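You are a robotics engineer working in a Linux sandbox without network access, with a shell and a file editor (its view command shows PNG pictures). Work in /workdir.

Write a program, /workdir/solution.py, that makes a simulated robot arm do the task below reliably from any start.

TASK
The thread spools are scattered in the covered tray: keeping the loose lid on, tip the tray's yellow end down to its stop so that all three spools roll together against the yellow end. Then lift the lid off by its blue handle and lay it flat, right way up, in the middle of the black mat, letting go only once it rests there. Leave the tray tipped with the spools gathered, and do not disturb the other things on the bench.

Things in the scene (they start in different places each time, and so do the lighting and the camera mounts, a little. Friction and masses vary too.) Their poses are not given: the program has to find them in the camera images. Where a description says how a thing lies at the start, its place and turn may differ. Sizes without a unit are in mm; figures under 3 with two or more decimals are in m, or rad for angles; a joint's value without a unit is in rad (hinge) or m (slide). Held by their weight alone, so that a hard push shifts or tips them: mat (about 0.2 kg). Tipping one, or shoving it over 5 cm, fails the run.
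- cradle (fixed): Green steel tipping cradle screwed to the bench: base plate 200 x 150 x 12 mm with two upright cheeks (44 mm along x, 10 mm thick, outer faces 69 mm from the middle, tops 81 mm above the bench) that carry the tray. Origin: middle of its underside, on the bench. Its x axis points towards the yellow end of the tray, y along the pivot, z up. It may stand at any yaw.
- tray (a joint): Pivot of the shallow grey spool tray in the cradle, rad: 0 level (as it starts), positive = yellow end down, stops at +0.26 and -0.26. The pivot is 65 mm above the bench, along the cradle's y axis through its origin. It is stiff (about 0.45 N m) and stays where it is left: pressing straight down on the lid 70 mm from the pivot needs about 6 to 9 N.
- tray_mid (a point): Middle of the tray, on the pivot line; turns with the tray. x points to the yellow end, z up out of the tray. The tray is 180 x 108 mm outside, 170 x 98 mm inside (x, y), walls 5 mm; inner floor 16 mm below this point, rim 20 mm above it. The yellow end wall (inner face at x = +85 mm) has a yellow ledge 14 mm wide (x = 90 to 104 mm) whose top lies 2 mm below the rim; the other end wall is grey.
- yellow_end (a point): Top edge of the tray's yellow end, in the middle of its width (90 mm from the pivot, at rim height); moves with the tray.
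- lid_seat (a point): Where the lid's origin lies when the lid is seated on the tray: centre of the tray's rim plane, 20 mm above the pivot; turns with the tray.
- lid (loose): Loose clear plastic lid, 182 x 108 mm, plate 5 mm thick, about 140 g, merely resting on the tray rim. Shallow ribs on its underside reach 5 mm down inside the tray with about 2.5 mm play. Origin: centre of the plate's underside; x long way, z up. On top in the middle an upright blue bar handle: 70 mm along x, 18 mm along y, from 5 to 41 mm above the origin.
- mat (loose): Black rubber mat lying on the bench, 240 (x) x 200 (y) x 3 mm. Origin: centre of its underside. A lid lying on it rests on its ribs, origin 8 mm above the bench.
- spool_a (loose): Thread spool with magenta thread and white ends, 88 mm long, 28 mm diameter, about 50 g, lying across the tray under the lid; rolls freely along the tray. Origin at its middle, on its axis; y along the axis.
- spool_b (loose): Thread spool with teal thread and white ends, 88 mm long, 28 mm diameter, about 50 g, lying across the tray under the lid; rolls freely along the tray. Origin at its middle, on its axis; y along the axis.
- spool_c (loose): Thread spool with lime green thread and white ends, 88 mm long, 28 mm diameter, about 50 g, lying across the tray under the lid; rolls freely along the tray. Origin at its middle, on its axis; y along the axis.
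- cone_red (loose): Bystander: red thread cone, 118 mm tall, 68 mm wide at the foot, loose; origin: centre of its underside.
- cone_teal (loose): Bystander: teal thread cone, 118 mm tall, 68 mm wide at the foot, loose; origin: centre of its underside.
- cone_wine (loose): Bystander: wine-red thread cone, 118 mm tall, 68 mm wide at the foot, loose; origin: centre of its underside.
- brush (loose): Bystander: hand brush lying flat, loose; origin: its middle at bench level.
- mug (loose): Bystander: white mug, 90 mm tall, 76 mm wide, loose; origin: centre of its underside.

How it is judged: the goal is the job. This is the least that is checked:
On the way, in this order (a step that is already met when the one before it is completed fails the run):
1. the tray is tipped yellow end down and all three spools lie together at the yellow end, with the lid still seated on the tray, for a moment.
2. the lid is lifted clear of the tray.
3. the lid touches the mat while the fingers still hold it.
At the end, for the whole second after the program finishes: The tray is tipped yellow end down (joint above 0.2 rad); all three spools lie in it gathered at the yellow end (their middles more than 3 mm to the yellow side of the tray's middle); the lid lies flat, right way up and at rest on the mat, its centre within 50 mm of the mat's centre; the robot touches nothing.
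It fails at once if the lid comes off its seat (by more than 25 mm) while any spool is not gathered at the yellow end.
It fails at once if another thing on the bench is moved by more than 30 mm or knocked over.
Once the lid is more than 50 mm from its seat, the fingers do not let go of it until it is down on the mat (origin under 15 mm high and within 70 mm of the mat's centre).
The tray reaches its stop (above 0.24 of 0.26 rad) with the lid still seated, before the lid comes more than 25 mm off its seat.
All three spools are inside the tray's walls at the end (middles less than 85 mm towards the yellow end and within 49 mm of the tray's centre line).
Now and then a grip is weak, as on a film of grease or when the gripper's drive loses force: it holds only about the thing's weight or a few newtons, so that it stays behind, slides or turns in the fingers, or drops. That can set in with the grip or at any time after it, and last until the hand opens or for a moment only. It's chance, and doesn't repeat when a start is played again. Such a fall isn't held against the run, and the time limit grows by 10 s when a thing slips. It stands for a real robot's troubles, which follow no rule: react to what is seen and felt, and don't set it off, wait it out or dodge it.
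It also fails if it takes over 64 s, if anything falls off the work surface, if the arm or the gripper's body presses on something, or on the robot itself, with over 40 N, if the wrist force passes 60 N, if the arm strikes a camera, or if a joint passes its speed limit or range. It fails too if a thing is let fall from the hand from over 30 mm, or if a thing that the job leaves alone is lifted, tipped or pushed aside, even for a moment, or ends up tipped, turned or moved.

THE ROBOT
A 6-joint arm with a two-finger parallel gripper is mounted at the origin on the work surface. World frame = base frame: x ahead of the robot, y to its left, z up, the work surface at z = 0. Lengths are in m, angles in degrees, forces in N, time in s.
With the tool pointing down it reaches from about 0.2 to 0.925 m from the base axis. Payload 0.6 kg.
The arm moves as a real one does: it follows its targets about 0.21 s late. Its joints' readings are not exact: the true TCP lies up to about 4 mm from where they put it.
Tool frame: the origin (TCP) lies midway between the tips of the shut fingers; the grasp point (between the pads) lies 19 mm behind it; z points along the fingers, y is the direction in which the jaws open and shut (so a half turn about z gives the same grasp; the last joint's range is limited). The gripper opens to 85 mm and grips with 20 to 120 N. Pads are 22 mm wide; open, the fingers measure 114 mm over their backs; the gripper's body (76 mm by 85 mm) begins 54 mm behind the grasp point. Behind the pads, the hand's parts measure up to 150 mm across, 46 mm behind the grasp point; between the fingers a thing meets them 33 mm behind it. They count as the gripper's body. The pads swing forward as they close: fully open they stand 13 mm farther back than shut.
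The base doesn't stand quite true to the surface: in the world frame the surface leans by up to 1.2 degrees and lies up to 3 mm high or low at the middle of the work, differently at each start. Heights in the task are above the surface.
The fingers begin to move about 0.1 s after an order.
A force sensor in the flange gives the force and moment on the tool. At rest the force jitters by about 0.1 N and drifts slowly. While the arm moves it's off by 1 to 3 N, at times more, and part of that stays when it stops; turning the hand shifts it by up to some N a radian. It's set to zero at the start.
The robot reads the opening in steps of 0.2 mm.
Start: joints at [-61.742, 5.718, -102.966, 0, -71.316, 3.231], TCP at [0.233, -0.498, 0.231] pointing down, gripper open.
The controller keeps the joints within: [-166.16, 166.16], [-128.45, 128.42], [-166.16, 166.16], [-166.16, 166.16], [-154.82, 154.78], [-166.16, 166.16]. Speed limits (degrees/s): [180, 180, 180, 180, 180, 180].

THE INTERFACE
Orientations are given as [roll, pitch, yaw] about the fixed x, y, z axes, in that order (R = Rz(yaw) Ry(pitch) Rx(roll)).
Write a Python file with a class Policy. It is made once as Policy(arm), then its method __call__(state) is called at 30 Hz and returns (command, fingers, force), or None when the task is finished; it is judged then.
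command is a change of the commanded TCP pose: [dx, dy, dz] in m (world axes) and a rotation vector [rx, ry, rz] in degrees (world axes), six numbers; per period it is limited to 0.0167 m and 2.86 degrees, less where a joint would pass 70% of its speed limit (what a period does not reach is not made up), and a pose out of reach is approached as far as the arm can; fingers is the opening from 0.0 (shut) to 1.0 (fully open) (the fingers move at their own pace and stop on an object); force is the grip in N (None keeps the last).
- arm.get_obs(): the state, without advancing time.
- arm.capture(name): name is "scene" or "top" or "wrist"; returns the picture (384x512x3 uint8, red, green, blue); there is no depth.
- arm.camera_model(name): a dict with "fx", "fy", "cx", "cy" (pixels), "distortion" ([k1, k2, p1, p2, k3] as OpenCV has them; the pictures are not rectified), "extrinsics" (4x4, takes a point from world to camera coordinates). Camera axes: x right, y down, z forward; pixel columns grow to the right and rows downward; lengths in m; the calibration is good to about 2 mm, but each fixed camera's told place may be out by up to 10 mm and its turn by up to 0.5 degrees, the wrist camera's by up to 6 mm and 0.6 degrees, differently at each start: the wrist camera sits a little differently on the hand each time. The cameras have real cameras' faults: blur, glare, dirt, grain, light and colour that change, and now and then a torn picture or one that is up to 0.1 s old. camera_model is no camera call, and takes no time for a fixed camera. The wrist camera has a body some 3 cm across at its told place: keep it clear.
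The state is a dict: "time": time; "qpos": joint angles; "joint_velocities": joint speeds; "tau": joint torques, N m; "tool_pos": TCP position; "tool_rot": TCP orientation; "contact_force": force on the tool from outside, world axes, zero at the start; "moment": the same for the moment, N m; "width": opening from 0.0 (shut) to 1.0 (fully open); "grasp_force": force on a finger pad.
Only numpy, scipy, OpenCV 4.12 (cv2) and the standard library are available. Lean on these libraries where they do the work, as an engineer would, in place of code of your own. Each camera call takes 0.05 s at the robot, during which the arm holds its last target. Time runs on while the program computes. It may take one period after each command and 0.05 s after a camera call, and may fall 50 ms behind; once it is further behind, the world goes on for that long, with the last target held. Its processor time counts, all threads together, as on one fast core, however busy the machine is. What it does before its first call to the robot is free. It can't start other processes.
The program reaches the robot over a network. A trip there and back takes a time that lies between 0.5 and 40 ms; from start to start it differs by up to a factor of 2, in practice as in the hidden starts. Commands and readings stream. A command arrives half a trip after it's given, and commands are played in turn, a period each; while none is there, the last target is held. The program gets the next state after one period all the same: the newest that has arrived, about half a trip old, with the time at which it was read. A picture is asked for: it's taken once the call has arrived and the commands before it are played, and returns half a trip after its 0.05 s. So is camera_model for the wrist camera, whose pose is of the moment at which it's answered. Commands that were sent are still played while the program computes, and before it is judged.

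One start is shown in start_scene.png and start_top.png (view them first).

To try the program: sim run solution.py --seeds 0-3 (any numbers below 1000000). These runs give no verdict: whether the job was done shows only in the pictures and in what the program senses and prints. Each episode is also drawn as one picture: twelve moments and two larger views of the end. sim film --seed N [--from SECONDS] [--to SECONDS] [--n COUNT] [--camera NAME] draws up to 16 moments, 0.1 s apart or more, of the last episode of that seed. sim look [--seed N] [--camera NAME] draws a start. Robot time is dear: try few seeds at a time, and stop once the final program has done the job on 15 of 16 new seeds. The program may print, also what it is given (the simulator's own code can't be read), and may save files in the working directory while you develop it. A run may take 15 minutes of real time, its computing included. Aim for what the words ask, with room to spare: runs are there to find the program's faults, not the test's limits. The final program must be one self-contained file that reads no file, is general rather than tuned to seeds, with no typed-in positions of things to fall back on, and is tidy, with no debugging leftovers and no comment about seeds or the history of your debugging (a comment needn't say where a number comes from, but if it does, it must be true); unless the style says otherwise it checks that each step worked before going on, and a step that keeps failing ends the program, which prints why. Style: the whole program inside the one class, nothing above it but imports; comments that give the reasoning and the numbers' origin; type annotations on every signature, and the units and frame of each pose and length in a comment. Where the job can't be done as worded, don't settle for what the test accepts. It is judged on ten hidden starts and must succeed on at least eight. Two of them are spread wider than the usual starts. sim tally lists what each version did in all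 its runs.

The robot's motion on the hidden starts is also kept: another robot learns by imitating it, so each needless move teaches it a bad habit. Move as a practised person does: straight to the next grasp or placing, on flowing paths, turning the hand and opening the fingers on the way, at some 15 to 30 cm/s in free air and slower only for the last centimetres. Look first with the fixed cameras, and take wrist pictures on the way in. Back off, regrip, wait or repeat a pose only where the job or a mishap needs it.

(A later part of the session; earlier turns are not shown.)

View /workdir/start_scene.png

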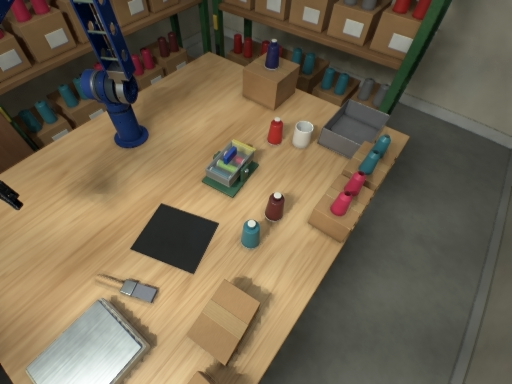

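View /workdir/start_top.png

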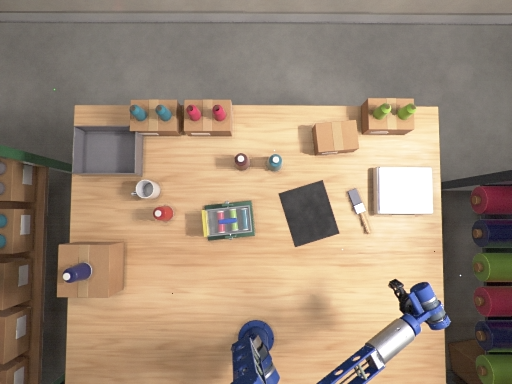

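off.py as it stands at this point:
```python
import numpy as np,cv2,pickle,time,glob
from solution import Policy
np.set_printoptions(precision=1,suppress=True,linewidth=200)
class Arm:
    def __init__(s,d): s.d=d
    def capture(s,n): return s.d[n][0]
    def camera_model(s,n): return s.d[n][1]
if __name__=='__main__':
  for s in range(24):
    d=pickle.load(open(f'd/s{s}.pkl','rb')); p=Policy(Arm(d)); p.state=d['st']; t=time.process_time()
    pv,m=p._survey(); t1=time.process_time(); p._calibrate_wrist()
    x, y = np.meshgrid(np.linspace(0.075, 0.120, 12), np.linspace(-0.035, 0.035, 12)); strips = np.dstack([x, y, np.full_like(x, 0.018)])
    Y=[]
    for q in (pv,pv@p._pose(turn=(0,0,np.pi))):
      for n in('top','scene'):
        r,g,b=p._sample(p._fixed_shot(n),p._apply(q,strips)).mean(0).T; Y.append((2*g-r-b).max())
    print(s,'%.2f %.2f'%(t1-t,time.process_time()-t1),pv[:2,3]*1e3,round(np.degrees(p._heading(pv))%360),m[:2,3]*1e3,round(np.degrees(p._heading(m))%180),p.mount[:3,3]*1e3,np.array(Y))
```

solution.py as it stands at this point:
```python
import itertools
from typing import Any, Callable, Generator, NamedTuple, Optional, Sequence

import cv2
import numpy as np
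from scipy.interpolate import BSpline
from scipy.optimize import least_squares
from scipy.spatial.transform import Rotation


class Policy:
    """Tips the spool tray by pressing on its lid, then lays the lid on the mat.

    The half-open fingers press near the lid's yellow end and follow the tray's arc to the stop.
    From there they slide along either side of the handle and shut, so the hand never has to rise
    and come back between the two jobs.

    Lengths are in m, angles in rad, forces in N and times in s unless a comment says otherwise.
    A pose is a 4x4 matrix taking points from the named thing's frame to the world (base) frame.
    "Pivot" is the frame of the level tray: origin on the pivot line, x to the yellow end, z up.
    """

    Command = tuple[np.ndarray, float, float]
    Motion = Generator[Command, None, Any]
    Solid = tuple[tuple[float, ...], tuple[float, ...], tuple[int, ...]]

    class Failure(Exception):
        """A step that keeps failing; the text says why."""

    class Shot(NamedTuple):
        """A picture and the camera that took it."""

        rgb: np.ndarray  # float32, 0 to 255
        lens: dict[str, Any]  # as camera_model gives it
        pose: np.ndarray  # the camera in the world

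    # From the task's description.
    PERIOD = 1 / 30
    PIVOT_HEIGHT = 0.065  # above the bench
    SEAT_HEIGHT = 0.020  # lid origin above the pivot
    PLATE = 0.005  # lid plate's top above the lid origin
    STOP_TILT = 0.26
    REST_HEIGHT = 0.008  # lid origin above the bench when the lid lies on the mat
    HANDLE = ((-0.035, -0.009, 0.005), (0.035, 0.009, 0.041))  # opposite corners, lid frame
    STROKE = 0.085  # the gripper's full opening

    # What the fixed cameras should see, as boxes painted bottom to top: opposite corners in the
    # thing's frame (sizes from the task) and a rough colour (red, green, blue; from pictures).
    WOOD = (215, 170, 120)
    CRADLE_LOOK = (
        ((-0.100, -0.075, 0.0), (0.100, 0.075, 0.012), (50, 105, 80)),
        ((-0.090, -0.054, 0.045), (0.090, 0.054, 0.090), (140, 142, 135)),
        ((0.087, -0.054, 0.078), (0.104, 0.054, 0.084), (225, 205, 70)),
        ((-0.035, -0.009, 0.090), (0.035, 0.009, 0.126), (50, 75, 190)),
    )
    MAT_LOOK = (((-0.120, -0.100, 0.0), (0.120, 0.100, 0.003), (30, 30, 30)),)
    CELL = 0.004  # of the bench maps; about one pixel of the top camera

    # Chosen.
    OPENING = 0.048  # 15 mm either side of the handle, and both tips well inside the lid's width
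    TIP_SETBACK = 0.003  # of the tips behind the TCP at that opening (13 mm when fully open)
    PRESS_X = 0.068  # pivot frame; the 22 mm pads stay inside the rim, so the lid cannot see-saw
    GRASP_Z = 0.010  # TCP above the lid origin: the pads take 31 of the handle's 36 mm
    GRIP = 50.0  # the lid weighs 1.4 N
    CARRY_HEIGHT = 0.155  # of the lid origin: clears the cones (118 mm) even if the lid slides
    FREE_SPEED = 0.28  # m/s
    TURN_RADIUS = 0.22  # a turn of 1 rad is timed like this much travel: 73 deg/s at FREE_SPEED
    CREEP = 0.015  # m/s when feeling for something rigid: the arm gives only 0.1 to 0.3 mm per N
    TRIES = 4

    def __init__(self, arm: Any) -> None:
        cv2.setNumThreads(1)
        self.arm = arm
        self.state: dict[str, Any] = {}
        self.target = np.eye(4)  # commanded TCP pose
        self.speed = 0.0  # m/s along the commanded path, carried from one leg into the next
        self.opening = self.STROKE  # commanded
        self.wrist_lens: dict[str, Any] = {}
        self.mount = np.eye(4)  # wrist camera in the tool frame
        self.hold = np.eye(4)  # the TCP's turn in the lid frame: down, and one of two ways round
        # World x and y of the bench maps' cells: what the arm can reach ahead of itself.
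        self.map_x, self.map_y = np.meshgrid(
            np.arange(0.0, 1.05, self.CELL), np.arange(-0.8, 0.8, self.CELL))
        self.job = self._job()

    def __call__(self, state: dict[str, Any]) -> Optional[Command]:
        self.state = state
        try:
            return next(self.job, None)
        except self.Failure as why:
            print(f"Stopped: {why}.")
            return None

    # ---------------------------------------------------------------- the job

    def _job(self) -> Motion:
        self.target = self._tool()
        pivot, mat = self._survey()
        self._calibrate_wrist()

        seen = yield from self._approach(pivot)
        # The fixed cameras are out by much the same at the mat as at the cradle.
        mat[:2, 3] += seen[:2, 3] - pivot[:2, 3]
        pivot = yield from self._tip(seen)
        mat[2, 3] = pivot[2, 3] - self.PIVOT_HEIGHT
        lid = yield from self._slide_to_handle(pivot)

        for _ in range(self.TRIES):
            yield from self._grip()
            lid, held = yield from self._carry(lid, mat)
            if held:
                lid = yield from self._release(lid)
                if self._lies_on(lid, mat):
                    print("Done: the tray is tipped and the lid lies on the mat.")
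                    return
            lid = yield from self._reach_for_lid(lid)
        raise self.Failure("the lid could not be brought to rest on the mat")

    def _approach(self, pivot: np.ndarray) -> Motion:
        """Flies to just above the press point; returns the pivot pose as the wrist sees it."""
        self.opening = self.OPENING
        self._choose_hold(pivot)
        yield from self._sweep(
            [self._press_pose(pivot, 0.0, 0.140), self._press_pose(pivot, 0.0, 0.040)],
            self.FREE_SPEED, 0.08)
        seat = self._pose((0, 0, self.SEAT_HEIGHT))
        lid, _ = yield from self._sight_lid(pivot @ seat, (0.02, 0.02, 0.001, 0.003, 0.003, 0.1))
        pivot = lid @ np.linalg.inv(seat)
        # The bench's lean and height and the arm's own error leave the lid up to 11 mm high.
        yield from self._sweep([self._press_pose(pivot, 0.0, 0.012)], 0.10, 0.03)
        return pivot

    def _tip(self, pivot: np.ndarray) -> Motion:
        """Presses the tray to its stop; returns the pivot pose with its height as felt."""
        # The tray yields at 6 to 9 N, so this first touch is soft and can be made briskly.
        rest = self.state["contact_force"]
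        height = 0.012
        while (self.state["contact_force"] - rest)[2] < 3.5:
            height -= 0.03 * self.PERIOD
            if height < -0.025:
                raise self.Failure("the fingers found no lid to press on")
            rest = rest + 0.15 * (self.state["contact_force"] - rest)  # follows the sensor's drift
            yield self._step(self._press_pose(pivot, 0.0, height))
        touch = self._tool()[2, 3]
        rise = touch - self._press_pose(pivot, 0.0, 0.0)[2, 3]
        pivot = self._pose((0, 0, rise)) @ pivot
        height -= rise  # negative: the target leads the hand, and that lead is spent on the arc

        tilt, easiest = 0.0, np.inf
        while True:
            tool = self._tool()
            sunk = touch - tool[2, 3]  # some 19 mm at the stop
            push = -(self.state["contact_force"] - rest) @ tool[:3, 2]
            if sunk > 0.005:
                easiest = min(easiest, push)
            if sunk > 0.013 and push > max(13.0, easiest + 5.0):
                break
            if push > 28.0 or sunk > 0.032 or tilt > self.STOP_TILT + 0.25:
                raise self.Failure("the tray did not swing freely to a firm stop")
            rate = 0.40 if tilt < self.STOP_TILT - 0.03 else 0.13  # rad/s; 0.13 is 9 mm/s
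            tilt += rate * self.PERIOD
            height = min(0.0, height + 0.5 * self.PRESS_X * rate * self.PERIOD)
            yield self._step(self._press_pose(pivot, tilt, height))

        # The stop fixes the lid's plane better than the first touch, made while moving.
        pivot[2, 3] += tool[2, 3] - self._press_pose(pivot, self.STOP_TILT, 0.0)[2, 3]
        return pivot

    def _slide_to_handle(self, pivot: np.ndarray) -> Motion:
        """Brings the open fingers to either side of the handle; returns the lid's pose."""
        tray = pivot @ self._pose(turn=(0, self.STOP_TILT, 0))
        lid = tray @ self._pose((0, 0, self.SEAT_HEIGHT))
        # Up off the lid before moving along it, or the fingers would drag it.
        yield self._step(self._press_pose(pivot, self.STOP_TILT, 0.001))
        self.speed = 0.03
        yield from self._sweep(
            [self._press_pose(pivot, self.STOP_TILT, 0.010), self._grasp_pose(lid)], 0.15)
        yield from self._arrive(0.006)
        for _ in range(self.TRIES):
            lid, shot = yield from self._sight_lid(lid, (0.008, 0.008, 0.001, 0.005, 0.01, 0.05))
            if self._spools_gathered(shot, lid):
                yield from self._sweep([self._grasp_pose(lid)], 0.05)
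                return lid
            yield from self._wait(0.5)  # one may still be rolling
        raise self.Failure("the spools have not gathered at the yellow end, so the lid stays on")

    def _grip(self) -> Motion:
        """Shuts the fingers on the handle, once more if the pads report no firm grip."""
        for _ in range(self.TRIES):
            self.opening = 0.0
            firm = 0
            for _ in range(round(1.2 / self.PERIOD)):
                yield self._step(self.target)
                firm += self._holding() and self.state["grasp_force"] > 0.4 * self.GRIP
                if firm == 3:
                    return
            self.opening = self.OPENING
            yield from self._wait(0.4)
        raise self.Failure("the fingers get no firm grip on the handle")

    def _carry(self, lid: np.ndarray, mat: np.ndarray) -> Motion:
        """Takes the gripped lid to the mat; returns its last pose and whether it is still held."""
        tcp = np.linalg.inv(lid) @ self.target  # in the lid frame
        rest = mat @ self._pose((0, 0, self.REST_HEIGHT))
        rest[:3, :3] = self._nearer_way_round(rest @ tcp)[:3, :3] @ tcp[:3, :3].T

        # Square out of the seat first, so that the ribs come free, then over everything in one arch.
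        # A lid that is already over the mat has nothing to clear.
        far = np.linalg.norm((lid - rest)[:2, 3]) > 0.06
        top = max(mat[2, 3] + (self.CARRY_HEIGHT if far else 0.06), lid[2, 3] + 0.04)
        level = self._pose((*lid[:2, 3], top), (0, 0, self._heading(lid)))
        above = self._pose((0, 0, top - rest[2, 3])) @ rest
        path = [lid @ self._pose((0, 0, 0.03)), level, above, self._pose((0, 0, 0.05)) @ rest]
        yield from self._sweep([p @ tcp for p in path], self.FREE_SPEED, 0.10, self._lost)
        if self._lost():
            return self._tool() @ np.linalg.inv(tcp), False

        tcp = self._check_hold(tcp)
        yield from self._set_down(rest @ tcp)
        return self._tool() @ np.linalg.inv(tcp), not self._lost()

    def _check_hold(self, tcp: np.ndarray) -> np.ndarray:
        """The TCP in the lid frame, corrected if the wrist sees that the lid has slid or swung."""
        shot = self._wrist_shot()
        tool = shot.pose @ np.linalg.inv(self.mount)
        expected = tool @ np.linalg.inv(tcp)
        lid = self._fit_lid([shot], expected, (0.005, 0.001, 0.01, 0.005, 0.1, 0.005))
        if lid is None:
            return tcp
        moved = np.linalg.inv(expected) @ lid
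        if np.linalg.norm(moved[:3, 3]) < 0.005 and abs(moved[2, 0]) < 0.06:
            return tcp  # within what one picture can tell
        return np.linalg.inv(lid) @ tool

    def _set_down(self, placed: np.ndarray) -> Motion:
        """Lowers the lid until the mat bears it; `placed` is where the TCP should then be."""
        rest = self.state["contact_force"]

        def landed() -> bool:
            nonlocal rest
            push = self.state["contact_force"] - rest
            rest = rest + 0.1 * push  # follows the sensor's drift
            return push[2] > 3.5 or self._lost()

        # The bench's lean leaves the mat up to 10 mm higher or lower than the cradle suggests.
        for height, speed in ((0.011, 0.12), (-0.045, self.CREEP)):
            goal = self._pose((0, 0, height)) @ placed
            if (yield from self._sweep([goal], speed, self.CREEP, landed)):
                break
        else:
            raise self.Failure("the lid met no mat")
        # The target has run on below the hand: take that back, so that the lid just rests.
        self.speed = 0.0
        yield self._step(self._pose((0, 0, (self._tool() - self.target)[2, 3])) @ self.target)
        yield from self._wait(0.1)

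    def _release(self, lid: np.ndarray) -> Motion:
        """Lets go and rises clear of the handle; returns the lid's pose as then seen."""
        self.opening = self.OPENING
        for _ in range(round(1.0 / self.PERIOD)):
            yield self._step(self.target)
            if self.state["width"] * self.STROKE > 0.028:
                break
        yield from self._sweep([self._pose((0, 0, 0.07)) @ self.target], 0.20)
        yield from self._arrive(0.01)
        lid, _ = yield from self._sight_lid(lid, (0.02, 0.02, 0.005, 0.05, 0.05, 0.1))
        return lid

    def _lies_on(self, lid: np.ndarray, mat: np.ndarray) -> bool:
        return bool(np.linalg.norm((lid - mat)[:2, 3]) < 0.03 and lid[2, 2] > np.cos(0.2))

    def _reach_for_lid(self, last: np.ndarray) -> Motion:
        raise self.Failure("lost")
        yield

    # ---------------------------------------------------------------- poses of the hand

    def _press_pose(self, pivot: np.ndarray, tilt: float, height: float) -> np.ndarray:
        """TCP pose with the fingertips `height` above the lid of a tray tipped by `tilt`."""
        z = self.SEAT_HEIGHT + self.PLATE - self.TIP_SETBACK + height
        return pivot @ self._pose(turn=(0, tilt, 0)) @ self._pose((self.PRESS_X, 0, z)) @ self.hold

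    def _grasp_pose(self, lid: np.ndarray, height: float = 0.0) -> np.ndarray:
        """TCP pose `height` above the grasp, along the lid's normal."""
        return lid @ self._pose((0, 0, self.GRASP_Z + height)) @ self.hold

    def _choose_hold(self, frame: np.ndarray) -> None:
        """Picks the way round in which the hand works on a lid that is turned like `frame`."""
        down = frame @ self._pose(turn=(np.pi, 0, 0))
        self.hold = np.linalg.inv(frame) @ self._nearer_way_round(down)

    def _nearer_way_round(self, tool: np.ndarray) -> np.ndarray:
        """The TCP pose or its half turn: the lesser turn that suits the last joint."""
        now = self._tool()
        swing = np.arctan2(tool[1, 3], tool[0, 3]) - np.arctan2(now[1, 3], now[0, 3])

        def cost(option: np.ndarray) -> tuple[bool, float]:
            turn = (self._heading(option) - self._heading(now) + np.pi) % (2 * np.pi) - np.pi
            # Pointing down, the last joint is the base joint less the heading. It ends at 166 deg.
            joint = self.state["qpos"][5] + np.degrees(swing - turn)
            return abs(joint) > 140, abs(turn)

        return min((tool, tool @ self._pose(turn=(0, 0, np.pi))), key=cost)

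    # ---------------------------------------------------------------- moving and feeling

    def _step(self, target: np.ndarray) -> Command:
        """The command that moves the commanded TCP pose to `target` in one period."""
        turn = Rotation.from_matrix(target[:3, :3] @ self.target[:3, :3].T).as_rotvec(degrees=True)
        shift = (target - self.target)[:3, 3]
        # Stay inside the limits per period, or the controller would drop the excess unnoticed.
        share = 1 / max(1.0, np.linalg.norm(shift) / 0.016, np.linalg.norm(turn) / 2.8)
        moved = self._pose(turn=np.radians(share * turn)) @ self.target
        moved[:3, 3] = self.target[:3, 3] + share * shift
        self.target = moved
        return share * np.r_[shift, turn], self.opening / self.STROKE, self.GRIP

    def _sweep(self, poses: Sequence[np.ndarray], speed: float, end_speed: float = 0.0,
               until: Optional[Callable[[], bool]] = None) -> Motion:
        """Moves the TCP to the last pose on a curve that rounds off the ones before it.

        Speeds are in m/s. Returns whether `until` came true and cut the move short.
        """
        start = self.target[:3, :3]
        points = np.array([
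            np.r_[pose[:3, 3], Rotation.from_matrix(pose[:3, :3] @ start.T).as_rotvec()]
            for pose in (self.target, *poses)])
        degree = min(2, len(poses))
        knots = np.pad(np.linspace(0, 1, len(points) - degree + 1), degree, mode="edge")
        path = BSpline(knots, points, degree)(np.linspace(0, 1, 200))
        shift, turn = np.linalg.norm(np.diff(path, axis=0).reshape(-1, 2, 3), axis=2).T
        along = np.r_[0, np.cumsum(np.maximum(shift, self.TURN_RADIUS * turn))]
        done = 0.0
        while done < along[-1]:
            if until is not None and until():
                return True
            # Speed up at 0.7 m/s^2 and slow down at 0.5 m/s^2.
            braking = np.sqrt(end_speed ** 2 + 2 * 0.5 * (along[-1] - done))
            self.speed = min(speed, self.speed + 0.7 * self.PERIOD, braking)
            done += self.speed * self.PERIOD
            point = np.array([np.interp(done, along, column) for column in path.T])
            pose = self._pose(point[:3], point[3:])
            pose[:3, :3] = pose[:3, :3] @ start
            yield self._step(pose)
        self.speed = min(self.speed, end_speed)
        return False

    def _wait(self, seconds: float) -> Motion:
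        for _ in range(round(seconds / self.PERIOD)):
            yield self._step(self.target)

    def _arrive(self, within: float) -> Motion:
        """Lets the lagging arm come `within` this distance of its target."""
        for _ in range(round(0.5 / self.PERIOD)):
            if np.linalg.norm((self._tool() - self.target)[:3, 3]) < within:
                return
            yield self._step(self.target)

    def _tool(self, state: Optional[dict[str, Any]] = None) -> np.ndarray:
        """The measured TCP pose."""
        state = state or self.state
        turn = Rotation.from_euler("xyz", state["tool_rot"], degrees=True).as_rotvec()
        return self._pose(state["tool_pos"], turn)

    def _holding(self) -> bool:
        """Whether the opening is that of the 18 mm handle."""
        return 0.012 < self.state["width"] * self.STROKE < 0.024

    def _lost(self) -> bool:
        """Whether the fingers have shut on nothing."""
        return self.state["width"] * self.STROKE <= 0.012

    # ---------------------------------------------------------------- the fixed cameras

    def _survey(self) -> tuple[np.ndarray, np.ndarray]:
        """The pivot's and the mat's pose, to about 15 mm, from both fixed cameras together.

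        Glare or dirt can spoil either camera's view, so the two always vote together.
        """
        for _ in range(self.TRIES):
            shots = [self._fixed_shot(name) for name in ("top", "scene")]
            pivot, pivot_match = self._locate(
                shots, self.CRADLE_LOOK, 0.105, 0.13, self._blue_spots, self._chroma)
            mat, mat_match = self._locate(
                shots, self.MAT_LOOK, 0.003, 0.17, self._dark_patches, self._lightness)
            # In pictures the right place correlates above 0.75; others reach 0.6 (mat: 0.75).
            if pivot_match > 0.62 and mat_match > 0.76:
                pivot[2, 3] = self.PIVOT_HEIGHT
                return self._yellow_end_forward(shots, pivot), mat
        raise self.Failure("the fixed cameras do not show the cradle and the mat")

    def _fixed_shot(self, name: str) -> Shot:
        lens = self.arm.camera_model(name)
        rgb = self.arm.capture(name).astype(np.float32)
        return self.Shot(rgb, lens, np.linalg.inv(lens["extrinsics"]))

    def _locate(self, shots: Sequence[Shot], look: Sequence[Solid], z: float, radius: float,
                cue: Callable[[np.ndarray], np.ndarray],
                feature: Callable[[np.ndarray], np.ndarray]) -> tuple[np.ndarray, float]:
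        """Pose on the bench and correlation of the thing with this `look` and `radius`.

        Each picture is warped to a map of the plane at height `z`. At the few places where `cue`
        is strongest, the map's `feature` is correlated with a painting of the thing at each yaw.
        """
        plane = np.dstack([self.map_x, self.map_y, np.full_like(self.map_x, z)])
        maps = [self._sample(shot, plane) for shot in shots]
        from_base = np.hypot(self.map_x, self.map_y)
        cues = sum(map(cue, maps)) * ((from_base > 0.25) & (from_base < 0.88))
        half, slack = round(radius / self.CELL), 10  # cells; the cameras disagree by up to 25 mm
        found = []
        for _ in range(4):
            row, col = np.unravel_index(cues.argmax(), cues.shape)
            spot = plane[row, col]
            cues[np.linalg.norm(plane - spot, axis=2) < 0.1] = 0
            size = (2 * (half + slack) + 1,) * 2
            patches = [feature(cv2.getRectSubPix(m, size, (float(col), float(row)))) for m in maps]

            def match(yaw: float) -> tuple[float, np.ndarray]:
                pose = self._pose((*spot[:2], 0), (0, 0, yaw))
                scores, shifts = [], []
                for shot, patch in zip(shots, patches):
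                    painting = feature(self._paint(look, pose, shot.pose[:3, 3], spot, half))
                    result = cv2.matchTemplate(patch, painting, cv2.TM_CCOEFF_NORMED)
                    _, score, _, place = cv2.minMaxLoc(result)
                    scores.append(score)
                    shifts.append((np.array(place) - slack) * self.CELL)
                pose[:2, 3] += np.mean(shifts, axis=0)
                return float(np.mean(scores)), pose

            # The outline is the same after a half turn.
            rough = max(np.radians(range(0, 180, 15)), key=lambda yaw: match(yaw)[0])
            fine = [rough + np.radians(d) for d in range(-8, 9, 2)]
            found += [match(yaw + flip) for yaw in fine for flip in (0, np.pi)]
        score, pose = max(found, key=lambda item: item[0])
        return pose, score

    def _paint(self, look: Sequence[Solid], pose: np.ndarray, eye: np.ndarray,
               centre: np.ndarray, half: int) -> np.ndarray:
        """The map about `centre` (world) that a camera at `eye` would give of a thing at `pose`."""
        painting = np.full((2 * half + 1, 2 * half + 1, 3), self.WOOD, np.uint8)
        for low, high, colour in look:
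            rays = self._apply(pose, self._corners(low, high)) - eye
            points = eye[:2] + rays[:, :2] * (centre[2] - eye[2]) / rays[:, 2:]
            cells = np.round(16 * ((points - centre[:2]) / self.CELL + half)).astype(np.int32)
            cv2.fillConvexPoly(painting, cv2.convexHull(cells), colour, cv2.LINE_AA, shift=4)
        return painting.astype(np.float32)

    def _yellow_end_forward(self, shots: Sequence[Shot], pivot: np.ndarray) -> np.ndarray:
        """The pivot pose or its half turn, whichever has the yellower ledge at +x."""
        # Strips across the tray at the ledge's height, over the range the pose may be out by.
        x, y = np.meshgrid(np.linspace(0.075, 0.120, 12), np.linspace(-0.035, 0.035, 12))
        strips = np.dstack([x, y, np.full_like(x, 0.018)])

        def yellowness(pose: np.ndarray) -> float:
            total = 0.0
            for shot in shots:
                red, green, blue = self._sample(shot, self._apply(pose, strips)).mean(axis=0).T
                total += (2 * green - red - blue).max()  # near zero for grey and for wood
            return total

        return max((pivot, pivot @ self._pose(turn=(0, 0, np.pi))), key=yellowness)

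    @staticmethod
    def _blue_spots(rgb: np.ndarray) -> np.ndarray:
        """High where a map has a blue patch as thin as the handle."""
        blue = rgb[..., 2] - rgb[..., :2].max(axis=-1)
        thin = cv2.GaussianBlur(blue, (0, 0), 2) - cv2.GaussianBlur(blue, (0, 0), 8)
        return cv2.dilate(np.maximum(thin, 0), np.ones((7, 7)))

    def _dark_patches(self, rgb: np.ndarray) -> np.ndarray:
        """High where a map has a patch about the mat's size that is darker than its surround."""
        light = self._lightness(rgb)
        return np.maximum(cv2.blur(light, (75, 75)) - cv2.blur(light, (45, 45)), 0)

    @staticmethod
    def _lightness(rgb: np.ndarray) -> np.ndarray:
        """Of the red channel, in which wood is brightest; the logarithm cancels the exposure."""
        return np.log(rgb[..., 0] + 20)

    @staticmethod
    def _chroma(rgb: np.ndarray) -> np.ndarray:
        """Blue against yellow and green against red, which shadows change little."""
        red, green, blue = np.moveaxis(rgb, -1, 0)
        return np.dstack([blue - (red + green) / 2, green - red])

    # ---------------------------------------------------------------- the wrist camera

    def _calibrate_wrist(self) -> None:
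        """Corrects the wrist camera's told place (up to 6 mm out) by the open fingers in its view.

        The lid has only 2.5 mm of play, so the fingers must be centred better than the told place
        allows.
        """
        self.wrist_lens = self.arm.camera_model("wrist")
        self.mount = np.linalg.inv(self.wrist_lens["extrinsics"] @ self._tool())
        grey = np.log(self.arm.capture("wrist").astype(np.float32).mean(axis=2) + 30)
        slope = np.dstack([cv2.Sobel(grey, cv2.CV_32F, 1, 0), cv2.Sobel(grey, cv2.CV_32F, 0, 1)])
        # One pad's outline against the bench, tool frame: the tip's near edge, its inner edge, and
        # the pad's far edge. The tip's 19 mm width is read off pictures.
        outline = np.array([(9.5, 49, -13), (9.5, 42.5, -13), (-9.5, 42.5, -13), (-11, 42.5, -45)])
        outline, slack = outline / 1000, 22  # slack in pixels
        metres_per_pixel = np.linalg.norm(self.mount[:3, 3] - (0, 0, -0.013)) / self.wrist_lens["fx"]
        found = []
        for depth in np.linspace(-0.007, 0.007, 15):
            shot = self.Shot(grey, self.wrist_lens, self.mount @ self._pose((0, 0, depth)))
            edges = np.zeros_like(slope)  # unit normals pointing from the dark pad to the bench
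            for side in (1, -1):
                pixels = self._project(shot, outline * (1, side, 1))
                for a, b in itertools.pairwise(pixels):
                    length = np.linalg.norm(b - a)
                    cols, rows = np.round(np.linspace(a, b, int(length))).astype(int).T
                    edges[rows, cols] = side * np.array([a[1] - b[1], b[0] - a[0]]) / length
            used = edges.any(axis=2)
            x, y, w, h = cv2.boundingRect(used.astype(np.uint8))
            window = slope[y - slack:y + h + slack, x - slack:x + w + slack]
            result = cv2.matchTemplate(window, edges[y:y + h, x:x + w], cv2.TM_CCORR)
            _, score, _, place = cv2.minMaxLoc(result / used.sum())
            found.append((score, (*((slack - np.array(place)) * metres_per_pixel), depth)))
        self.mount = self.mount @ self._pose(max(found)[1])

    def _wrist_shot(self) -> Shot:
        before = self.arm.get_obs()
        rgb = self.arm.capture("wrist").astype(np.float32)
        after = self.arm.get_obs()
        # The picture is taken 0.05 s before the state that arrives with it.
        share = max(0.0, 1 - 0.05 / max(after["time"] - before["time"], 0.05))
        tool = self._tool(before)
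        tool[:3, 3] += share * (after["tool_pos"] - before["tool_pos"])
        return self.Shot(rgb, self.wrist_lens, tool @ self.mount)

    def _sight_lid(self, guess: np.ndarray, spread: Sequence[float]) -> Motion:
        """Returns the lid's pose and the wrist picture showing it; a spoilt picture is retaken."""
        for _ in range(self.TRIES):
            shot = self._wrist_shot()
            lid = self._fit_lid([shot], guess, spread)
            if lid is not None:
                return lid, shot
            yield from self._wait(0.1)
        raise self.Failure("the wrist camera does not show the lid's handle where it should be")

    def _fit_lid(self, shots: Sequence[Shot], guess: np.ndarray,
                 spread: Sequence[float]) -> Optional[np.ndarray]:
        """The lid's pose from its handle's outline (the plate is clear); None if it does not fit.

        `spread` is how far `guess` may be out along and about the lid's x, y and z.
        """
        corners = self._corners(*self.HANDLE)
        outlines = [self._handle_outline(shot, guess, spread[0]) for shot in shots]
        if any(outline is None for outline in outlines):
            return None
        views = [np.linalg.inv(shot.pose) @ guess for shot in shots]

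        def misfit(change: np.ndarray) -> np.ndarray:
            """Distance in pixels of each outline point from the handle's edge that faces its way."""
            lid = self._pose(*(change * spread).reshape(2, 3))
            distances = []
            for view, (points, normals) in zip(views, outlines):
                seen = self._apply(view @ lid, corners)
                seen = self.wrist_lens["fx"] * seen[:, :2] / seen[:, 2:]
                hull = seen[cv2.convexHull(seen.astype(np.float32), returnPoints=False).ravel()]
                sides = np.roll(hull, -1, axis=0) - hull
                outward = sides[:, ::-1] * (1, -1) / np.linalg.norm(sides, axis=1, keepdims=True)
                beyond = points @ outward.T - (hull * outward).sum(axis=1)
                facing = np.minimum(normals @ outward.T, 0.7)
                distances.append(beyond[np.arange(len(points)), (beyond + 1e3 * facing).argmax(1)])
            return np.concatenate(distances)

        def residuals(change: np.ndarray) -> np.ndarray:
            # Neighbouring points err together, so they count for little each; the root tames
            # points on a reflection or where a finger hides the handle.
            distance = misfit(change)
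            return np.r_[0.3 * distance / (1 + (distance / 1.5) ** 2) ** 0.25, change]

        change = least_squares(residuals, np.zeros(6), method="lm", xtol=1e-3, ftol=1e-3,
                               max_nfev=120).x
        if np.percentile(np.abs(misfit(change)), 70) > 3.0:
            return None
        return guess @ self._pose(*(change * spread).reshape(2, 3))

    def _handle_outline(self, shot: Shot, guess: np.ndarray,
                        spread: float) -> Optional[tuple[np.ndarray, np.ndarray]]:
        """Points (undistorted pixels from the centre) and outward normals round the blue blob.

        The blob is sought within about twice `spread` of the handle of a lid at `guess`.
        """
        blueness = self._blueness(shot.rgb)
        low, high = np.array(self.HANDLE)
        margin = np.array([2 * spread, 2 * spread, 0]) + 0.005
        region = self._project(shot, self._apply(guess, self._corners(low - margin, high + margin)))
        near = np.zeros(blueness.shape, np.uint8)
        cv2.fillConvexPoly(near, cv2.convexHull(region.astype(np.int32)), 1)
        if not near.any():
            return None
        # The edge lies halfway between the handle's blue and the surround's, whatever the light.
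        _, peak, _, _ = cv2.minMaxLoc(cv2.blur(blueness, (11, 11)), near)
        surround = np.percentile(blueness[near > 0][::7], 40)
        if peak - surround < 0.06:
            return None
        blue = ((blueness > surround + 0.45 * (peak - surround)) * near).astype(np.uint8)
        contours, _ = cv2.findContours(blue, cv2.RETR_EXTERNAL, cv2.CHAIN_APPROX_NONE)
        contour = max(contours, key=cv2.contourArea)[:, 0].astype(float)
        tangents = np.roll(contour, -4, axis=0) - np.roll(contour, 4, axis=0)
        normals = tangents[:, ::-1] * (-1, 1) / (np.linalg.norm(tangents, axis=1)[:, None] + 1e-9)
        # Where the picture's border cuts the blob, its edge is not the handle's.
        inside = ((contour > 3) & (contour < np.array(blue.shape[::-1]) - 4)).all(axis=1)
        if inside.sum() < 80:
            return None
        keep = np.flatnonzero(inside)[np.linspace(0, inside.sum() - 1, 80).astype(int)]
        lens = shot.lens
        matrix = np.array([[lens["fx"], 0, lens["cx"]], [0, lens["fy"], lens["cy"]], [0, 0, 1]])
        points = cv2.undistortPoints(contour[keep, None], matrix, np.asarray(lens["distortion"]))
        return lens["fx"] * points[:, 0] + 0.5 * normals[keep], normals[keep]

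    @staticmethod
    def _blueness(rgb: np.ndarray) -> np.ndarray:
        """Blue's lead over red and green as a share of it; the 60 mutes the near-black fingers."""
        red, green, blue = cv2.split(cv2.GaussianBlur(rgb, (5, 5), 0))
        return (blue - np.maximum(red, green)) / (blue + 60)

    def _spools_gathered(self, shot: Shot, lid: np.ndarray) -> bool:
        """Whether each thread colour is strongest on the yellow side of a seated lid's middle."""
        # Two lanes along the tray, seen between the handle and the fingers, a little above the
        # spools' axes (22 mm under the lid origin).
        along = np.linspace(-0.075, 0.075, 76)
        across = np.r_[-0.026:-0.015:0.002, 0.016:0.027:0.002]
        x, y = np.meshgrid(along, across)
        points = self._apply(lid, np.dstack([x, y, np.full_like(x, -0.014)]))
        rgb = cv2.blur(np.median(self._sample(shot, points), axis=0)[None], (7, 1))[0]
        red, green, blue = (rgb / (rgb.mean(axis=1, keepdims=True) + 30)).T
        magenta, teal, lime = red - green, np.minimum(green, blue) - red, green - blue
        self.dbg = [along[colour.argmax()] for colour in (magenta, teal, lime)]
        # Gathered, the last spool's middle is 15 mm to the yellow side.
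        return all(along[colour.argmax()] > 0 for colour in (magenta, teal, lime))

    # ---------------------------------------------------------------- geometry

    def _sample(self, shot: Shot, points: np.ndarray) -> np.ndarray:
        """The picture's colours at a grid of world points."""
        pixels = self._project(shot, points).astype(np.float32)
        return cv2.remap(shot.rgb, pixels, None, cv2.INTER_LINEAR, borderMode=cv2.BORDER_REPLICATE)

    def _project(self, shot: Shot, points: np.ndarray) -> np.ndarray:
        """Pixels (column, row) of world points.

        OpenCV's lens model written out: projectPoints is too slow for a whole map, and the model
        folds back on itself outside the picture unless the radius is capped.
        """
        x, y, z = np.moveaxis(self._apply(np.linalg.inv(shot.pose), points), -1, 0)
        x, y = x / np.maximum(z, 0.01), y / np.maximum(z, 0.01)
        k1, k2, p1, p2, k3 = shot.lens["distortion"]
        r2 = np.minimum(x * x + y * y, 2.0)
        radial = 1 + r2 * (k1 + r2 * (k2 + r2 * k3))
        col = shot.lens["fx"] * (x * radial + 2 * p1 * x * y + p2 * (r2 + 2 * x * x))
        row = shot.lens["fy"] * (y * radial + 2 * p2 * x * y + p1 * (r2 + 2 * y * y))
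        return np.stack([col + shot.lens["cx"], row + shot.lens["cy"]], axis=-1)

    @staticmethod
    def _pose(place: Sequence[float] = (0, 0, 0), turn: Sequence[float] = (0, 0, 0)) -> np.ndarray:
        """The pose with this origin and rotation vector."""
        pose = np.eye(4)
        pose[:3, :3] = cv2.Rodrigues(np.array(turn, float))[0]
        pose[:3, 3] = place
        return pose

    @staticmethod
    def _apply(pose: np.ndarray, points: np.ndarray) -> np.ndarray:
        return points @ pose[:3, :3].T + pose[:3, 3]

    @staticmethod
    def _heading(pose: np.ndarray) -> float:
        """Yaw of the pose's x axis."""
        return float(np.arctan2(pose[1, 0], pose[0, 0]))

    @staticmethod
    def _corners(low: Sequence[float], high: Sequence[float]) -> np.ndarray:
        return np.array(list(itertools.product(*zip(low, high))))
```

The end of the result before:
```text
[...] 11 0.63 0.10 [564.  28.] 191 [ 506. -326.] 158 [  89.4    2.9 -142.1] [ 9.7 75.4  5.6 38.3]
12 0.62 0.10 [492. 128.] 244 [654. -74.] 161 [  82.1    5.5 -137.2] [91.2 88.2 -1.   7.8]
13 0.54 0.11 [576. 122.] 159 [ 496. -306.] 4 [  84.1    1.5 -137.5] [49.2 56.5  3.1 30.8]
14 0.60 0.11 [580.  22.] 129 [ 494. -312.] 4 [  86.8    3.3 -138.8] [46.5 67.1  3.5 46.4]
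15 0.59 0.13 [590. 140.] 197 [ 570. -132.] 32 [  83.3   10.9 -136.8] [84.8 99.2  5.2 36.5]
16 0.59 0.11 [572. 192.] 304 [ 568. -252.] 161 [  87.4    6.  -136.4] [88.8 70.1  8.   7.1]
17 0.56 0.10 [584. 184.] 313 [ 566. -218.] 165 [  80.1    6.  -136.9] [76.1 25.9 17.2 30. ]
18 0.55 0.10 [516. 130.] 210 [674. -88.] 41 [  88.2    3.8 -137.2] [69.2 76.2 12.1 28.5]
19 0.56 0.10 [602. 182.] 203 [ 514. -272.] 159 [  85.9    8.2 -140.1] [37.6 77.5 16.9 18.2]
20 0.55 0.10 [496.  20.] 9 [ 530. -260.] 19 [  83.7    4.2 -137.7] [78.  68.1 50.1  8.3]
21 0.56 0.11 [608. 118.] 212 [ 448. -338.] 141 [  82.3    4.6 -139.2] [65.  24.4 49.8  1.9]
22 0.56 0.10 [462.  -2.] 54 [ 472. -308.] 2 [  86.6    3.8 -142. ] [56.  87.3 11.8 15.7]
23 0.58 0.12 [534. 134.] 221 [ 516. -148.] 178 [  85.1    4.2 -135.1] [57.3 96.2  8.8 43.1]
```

```bash
cd /workdir; python3 - <<'E'
import re
s=open('solution.py').read()
a=s.index("    def _yellow_end_forward"); b=s.index("    @staticmethod\n    def _blue_spots")
s=s[:a]+s[b:]
s=s.replace("return self._yellow_end_forward(shots, pivot), mat","return pivot, mat")
s=s.replace('''        """Blue against yellow and green against red, which shadows change little."""''','''        """Colour differences, which shadows change little; the third picks out the ledge."""''')
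s=s.replace("return np.dstack([blue - (red + green) / 2, green - red])","yellow = np.maximum(np.minimum(red, green) - blue - np.abs(red - green), 0)\n        return np.dstack([blue - (red + green) / 2, green - red, 2 * yellow])")
s=s.replace("        score, pose = max(found, key=lambda item: item[0])\n","        score, pose = max(found, key=lambda item: item[0])\n        self.found = found\n")
open('solution.py','w').write(s)
E
cat > off2.py <<'E'
from off import *
for W in (0,1,2):
  print('W',W); R=[]
  for s in range(24):
    d=pickle.load(open(f'd/s{s}.pkl','rb')); p=Policy(Arm(d)); p.state=d['st']
    sh=[p._fixed_shot(n) for n in('top','scene')]
    pv,sc=p._locate(sh,p.CRADLE_LOOK,.105,.13,p._blue_spots,lambda a:p._chroma(a)*np.float32([1,1,W/2]))
    flip=max(q for q,P in p.found if np.linalg.norm((P-pv)[:2,3])<.05 and P[:2,0]@pv[:2,0]<0)
    oth=max(q for q,P in p.found if np.linalg.norm((P-pv)[:2,3])>.08)
    R.append((sc*100,(sc-flip)*100,oth*100,np.degrees(p._heading(pv))%360))
  print(np.round(np.array(R).T).astype(int))
E
python3 off2.py
```

```text
W 0
[[ 85  82  88  86  84  82  86  88  84  76  84  75  85  84  84  89  85  76  85  87  89  85  86  89]
 [  8   9   6   7   7   7  12   8   9   4   6   2   9   7  11   9  14   5   5   7   8   6   6   6]
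 [ 52  36  44  38  46  33  58  35  55  47  34  39  47  43  39  45  48  38  52  34  44  35  58  42]
 [186 161 214  30 208 283 315 261 103  99 234 191 244 159 129 197 304 313 210 203   9 212  54 221]]
W 1
[[ 78  79  85  84  83  78  86  88  83  73  83  73  86  80  83  89  85  71  82  86  89  84  85  85]
 [ 13  16  11  12  13  12  19  14  15  11  14   7  18  14  17  17  23   8  11  12  14  12  13  11]
 [ 49  36  41  36  45  32  55  33  54  41  30  37  43  40  36  42  45  35  48  32  42  33  53  39]
 [173 161 214  30 208 283 315 261 103  99 234 191 244 161 129 197 304 311 210 203   9 212  54 221]]
W 2
[[ 75  74  81  81  58  73  85  88  81  67  81  56  87  75  81  65  86  63  77  84  88  83  84  78]
 [ 26  29  22  23  14  23  33  28  29  24  27  12  36  27  30  19  40  14  22  23  28  24  28  20]
 [ 43  33  34  32  36  33  49  28  40  36  28  24  38  33  30  37  36  29  40  28  33  28  48  33]
 [173 161 214  30 173 283 315 261 103  99 234 173 244 161 129 173 304 311 210 202   9 212  54 221]]
```

```bash
cd /workdir; python3 - <<'E'
s=open('solution.py').read()
a=s.index("        found = []\n        for _ in range(4):"); b=s.index("    def _paint")
s=s[:a]+'''        size = (2 * (half + slack) + 1,) * 2

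        def match(spot: np.ndarray, patches: list[np.ndarray],
                  yaw: float) -> tuple[np.ndarray, float]:
            pose = self._pose((*spot[:2], 0), (0, 0, yaw))
            scores, shifts = [], []
            for shot, patch in zip(shots, patches):
                painting = feature(self._paint(look, pose, shot.pose[:3, 3], spot, half))
                result = cv2.matchTemplate(patch, painting, cv2.TM_CCOEFF_NORMED)
                _, score, _, place = cv2.minMaxLoc(result)
                scores.append(score)
                shifts.append((np.array(place) - slack) * self.CELL)
            pose[:2, 3] += np.mean(shifts, axis=0)
            return pose, float(np.mean(scores))

        trials = []
        for _ in range(places):
            row, col = np.unravel_index(cues.argmax(), cues.shape)
            spot = plane[row, col]
            cues[np.linalg.norm(plane - spot, axis=2) < 0.1] = 0
            patches = [feature(cv2.getRectSubPix(m, size, (float(col), float(row)))) for m in maps]
            trials += [(spot, patches, yaw) for yaw in np.radians(range(0, 360, 15))]
        spot, patches, rough = max(trials, key=lambda trial: match(*trial)[1])
        fine = (match(spot, patches, rough + turn) for turn in np.radians(range(-10, 11, 2)))
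        return max(fine, key=lambda result: result[1])

'''+s[b:]
s=s.replace("green - red, 2 * yellow]","green - red, yellow]")
s=s.replace("z: float, radius: float,\n                cue:","z: float, radius: float,\n                places: int, cue:")
s=s.replace("0.105, 0.13, self._blue","0.105, 0.13, 4, self._blue").replace("0.003, 0.17, self._dark","0.003, 0.17, 2, self._dark")
s=s.replace("At the few places where `cue`\n        is strongest, the map's `feature` is correlated with a painting of the thing at each yaw.","At the few `places` where\n        `cue` is strongest, the map's `feature` is correlated with a painting of the thing at each\n        yaw.")
s=s.replace("# In pictures the right place correlates above 0.75; others reach 0.6 (mat: 0.75).\n            if pivot_match > 0.62","# In sample pictures the cradle scores over 0.7 and other places up to 0.55; the mat\n            # over 0.8 and other places up to 0.75.\n            if pivot_match > 0.58")
open('solution.py','w').write(s)
E
cat > off2.py <<'E'
from off import *
for s in range(24):
    d=pickle.load(open(f'd/s{s}.pkl','rb')); p=Policy(Arm(d)); p.state=d['st']; t=time.process_time()
    pv,m=p._survey(); print(s,'%.2f'%(time.process_time()-t),pv[:2,3]*1e3,round(np.degrees(p._heading(pv))%360),m[:2,3]*1e3,round(np.degrees(p._heading(m))%180),end=' | ' if s%2==0 else '\n')
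E
python3 off2.py
cat > wrap.txt <<'E'


import pickle as _pk, time as _tm, os as _os
_Base = Policy
class Policy(_Base):
    def __init__(s, arm):
        super().__init__(arm); s.log=[]; s.fits=[]; np.set_printoptions(precision=1,suppress=True,linewidth=200); s.ph=''; s.id=None
    def _phase(s):
        g=s.job; n=[]
        while g is not None and hasattr(g,'gi_code'): n.append(g.gi_code.co_name); g=g.gi_yieldfrom
        return '/'.join(x for x in n[1:3] if x not in('_sweep','_wait','_arrive'))
    def __call__(s, st):
        r=super().__call__(st); ph=s._phase()
        if ph!=s.ph: print('%.2f'%st['time'],ph,'z %.1f w %.1f pad %.1f'%(st['tool_pos'][2]*1e3,st['width']*85,st['grasp_force'])); s.ph=ph
        s.log.append((st,s.target.copy(),ph))
        if r is None: _pk.dump((s.log,s.fits,s.mount),open('d/r_%s.pkl'%s.id,'wb'))
        return r
    def _survey(s):
        p,m=super()._survey(); s.id='%d_%d'%(p[0,3]*1e3,p[1,3]*1e3); print('id',s.id,'yaw %.0f'%np.degrees(s._heading(p)),'mat',m[:2,3]*1e3); return p,m
    def _fit_lid(s, shots, guess, spread):
        t=_tm.process_time(); l=super()._fit_lid(shots,guess,spread); t=_tm.process_time()-t
        s.fits.append(([(x.rgb.astype(np.uint8),x.lens,x.pose) for x in shots],guess,spread,l,s.ph))
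        if l is None: print('    fit FAILED')
        else:
            d=np.linalg.inv(guess)@l; print('    fit',d[:3,3]*1e3,Rotation.from_matrix(d[:3,:3]).as_rotvec(degrees=True),'%.0fms'%(t*1e3))
        return l
    def _spools_gathered(s,shot,lid):
        r=super()._spools_gathered(shot,lid); print('    spools',r,np.array(getattr(s,'dbg',0))*1e3); return r
E
cat solution.py wrap.txt > dev.py; sim run dev.py --seeds 0-3
```

```text
0 0.80 [518. 160.] 186 [ 616. -236.] 165 | 1 0.62 [624. 128.] 161 [ 470. -278.] 9
2 0.53 [518.  46.] 214 [ 568. -296.] 157 | 3 0.52 [616.  50.] 30 [ 578. -216.] 176
4 0.52 [476. 248.] 208 [ 522. -130.] 6 | 5 0.68 [666. 140.] 283 [ 464. -136.] 15
6 0.74 [610. 196.] 315 [ 428. -306.] 11 | 7 0.75 [590.  84.] 261 [ 474. -292.] 174
8 0.75 [538. 192.] 103 [ 566. -298.] 171 | 9 0.77 [510. 186.] 99 [ 476. -296.] 159
10 0.77 [656. 132.] 234 [ 530. -142.] 167 | 11 0.76 [564.  28.] 191 [ 506. -326.] 158
12 0.71 [492. 128.] 244 [654. -74.] 161 | 13 0.69 [576. 122.] 161 [ 496. -306.] 4
14 0.68 [580.  22.] 129 [ 494. -312.] 4 | 15 0.69 [590. 140.] 197 [ 570. -132.] 32
16 0.69 [572. 192.] 304 [ 568. -252.] 161 | 17 0.75 [584. 186.] 311 [ 566. -218.] 165
18 0.67 [516. 132.] 210 [674. -88.] 41 | 19 0.51 [604. 182.] 203 [ 514. -272.] 159
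20 0.51 [496.  20.] 9 [ 530. -260.] 19 | 21 0.54 [608. 118.] 212 [ 448. -338.] 141
22 0.57 [462.  -2.] 54 [ 472. -308.] 2 | 23 0.53 [534. 134.] 221 [ 516. -148.] 178
seed 0: ran (14.32 s, 0.49 s of it while the program computed)
  peaks (forces smoothed over 0.04 s; joint_speed as a share of its limit): {'wrist_N': 20.52, 'joint_speed': 0.37}
  printed:
    id 518_160 yaw -174 mat [ 616. -236.]
    0.00 _approach z 231.0 w 84.9 pad 0.0
        fit [-5.9  5.  -0.3] [-0.   0.   0.5] 18ms
    4.00 _tip z 116.8 w 47.9 pad 0.0
    5.53 _slide_to_handle z 75.3 w 48.1 pad 8.0
        fit [ 4.6  0.7 -1.6] [-0.   0.1 -0.7] 10ms
        spools True [75. 39.  1.]
    6.54 _grip z 100.2 w 47.9 pad 0.0
    6.97 _carry z 98.3 w 17.2 pad 51.1
        fit [ 1.2 -0.5 -8. ] [ 0.  3. -0.] 12ms
    9.11 _carry/_set_down z 108.6 w 17.2 pad 50.8
    11.36 _release z 21.6 w 17.2 pad 52.1
        fit FAILED
    12.29 _release/_sight_lid z 82.0 w 47.9 pad 0.0
        fit FAILED
        fit FAILED
        fit FAILED
    Stopped: the wrist camera does not show the lid's handle where it should be.
    13.00  z 92.0 w 47.9 pad 0.0
seed 1: ran (13.92 s, 0.47 s of it while the program computed)
  peaks (forces smoothed over 0.04 s; joint_speed as a share of its limit): {'wrist_N': 15.3, 'joint_speed': 0.33}
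  printed:
    id 624_128 yaw 161 mat [ 470. -278.]
    0.00 _approach z 231.0 w 84.9 pad 0.0
        fit [-11.1   2.5  -0.7] [-0.1 -0.   0.6] 14ms
    4.21 _tip z 115.0 w 47.9 pad 0.0
    5.84 _slide_to_handle z 71.5 w 48.1 pad 6.0
        fit [ 3.7 -0.4 -1.4] [-0.   0.1 -0.5] 21ms
        spools True [15. 71. 43.]
    6.89 _grip z 96.6 w 47.9 pad 0.0
    7.33 _carry z 94.7 w 17.2 pad 50.9
        fit [ 3.4  0.1 -8. ] [-0.  -0.5  0. ] 11ms
    9.56 _carry/_set_down z 104.3 w 17.2 pad 50.6
    11.54 _release z 21.8 w 17.2 pad 52.3
        fit [ 0.7 -0.1 -2.6] [0.9 0.1 0.4] 12ms
    Done: the tray is tipped and the lid lies on the mat.
    12.51  z 84.3 w 47.9 pad 0.0
seed 2: ran (13.44 s, 0.43 s of it while the program computed)
  peaks (forces smoothed over 0.04 s; joint_speed as a share of its limit): {'wrist_N': 17.34, 'joint_speed': 0.32}
  printed:
    id 518_46 yaw -146 mat [ 568. -296.]
    0.00 _approach z 230.6 w 84.9 pad 0.0
        fit [-0.6  5.6 -0.6] [-0.1 -0.  -1.3] 19ms
    3.51 _tip z 117.4 w 47.9 pad 0.0
    5.24 _slide_to_handle z 69.7 w 48.1 pad 7.1
        fit [ 3.5 -1.  -1.6] [0.  0.1 0.2] 14ms
        spools True [39. 65.  1.]
    6.29 _grip z 95.2 w 47.9 pad 0.0
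    6.72 _carry z 93.5 w 17.2 pad 51.5
        fit [ 3.7 -0.6 -7.7] [ 0.   0.7 -0. ] 11ms
    8.62 _carry/_set_down z 106.7 w 17.2 pad 51.1
    11.07 _release z 13.3 w 17.2 pad 52.6
        fit [-0.4  0.6 -1.9] [-0.1  0.  -0. ] 9ms
    Done: the tray is tipped and the lid lies on the mat.
    12.04  z 76.0 w 47.9 pad 0.0
seed 3: ran (14.27 s, 0.6 s of it while the program computed)
  peaks (forces smoothed over 0.04 s; joint_speed as a share of its limit): {'wrist_N': 15.98, 'joint_speed': 0.22}
  printed:
    id 616_50 yaw 30 mat [ 578. -216.]
    0.00 _approach z 230.3 w 84.9 pad 0.0
        fit FAILED
    3.89 _approach/_sight_lid z 153.8 w 47.9 pad 0.0
        fit [ 2.2  5.  -0.5] [ 0.   0.  -0.9] 11ms
    4.08 _approach z 133.8 w 47.9 pad 0.0
    4.49 _tip z 117.7 w 47.9 pad 0.0
    6.53 _slide_to_handle z 69.6 w 48.1 pad 6.6
        fit FAILED
    7.36 _slide_to_handle/_sight_lid z 93.5 w 47.9 pad 0.0
        fit [-0.8  0.2 -1.6] [-0.  -0.1  0.5] 8ms
        spools True [21. 75. 47.]
    7.54 _slide_to_handle z 95.1 w 47.9 pad 0.0
    7.72 _grip z 95.3 w 47.9 pad 0.0
    8.16 _carry z 94.8 w 17.2 pad 52.6
        fit [ 0.3  0.2 -8.9] [ 0.  -3.2  0. ] 15ms
    9.82 _carry/_set_down z 110.7 w 17.2 pad 52.3
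    11.91 _release z 19.8 w 17.2 pad 53.6
        fit [ 0.9  0.6 -2. ] [ 0.3 -0.2 -0.2] 7ms
    Done: the tray is tipped and the lid lies on the mat.
    12.88  z 83.1 w 47.9 pad 0.0
seed 0 drawn, picture: /workdir/pics/film_32_0.png
seed 1 drawn, picture: /workdir/pics/film_32_1.png
seed 2 drawn, picture: /workdir/pics/film_32_2.png
seed 3 drawn, picture: /workdir/pics/film_32_3.png
4 run
```

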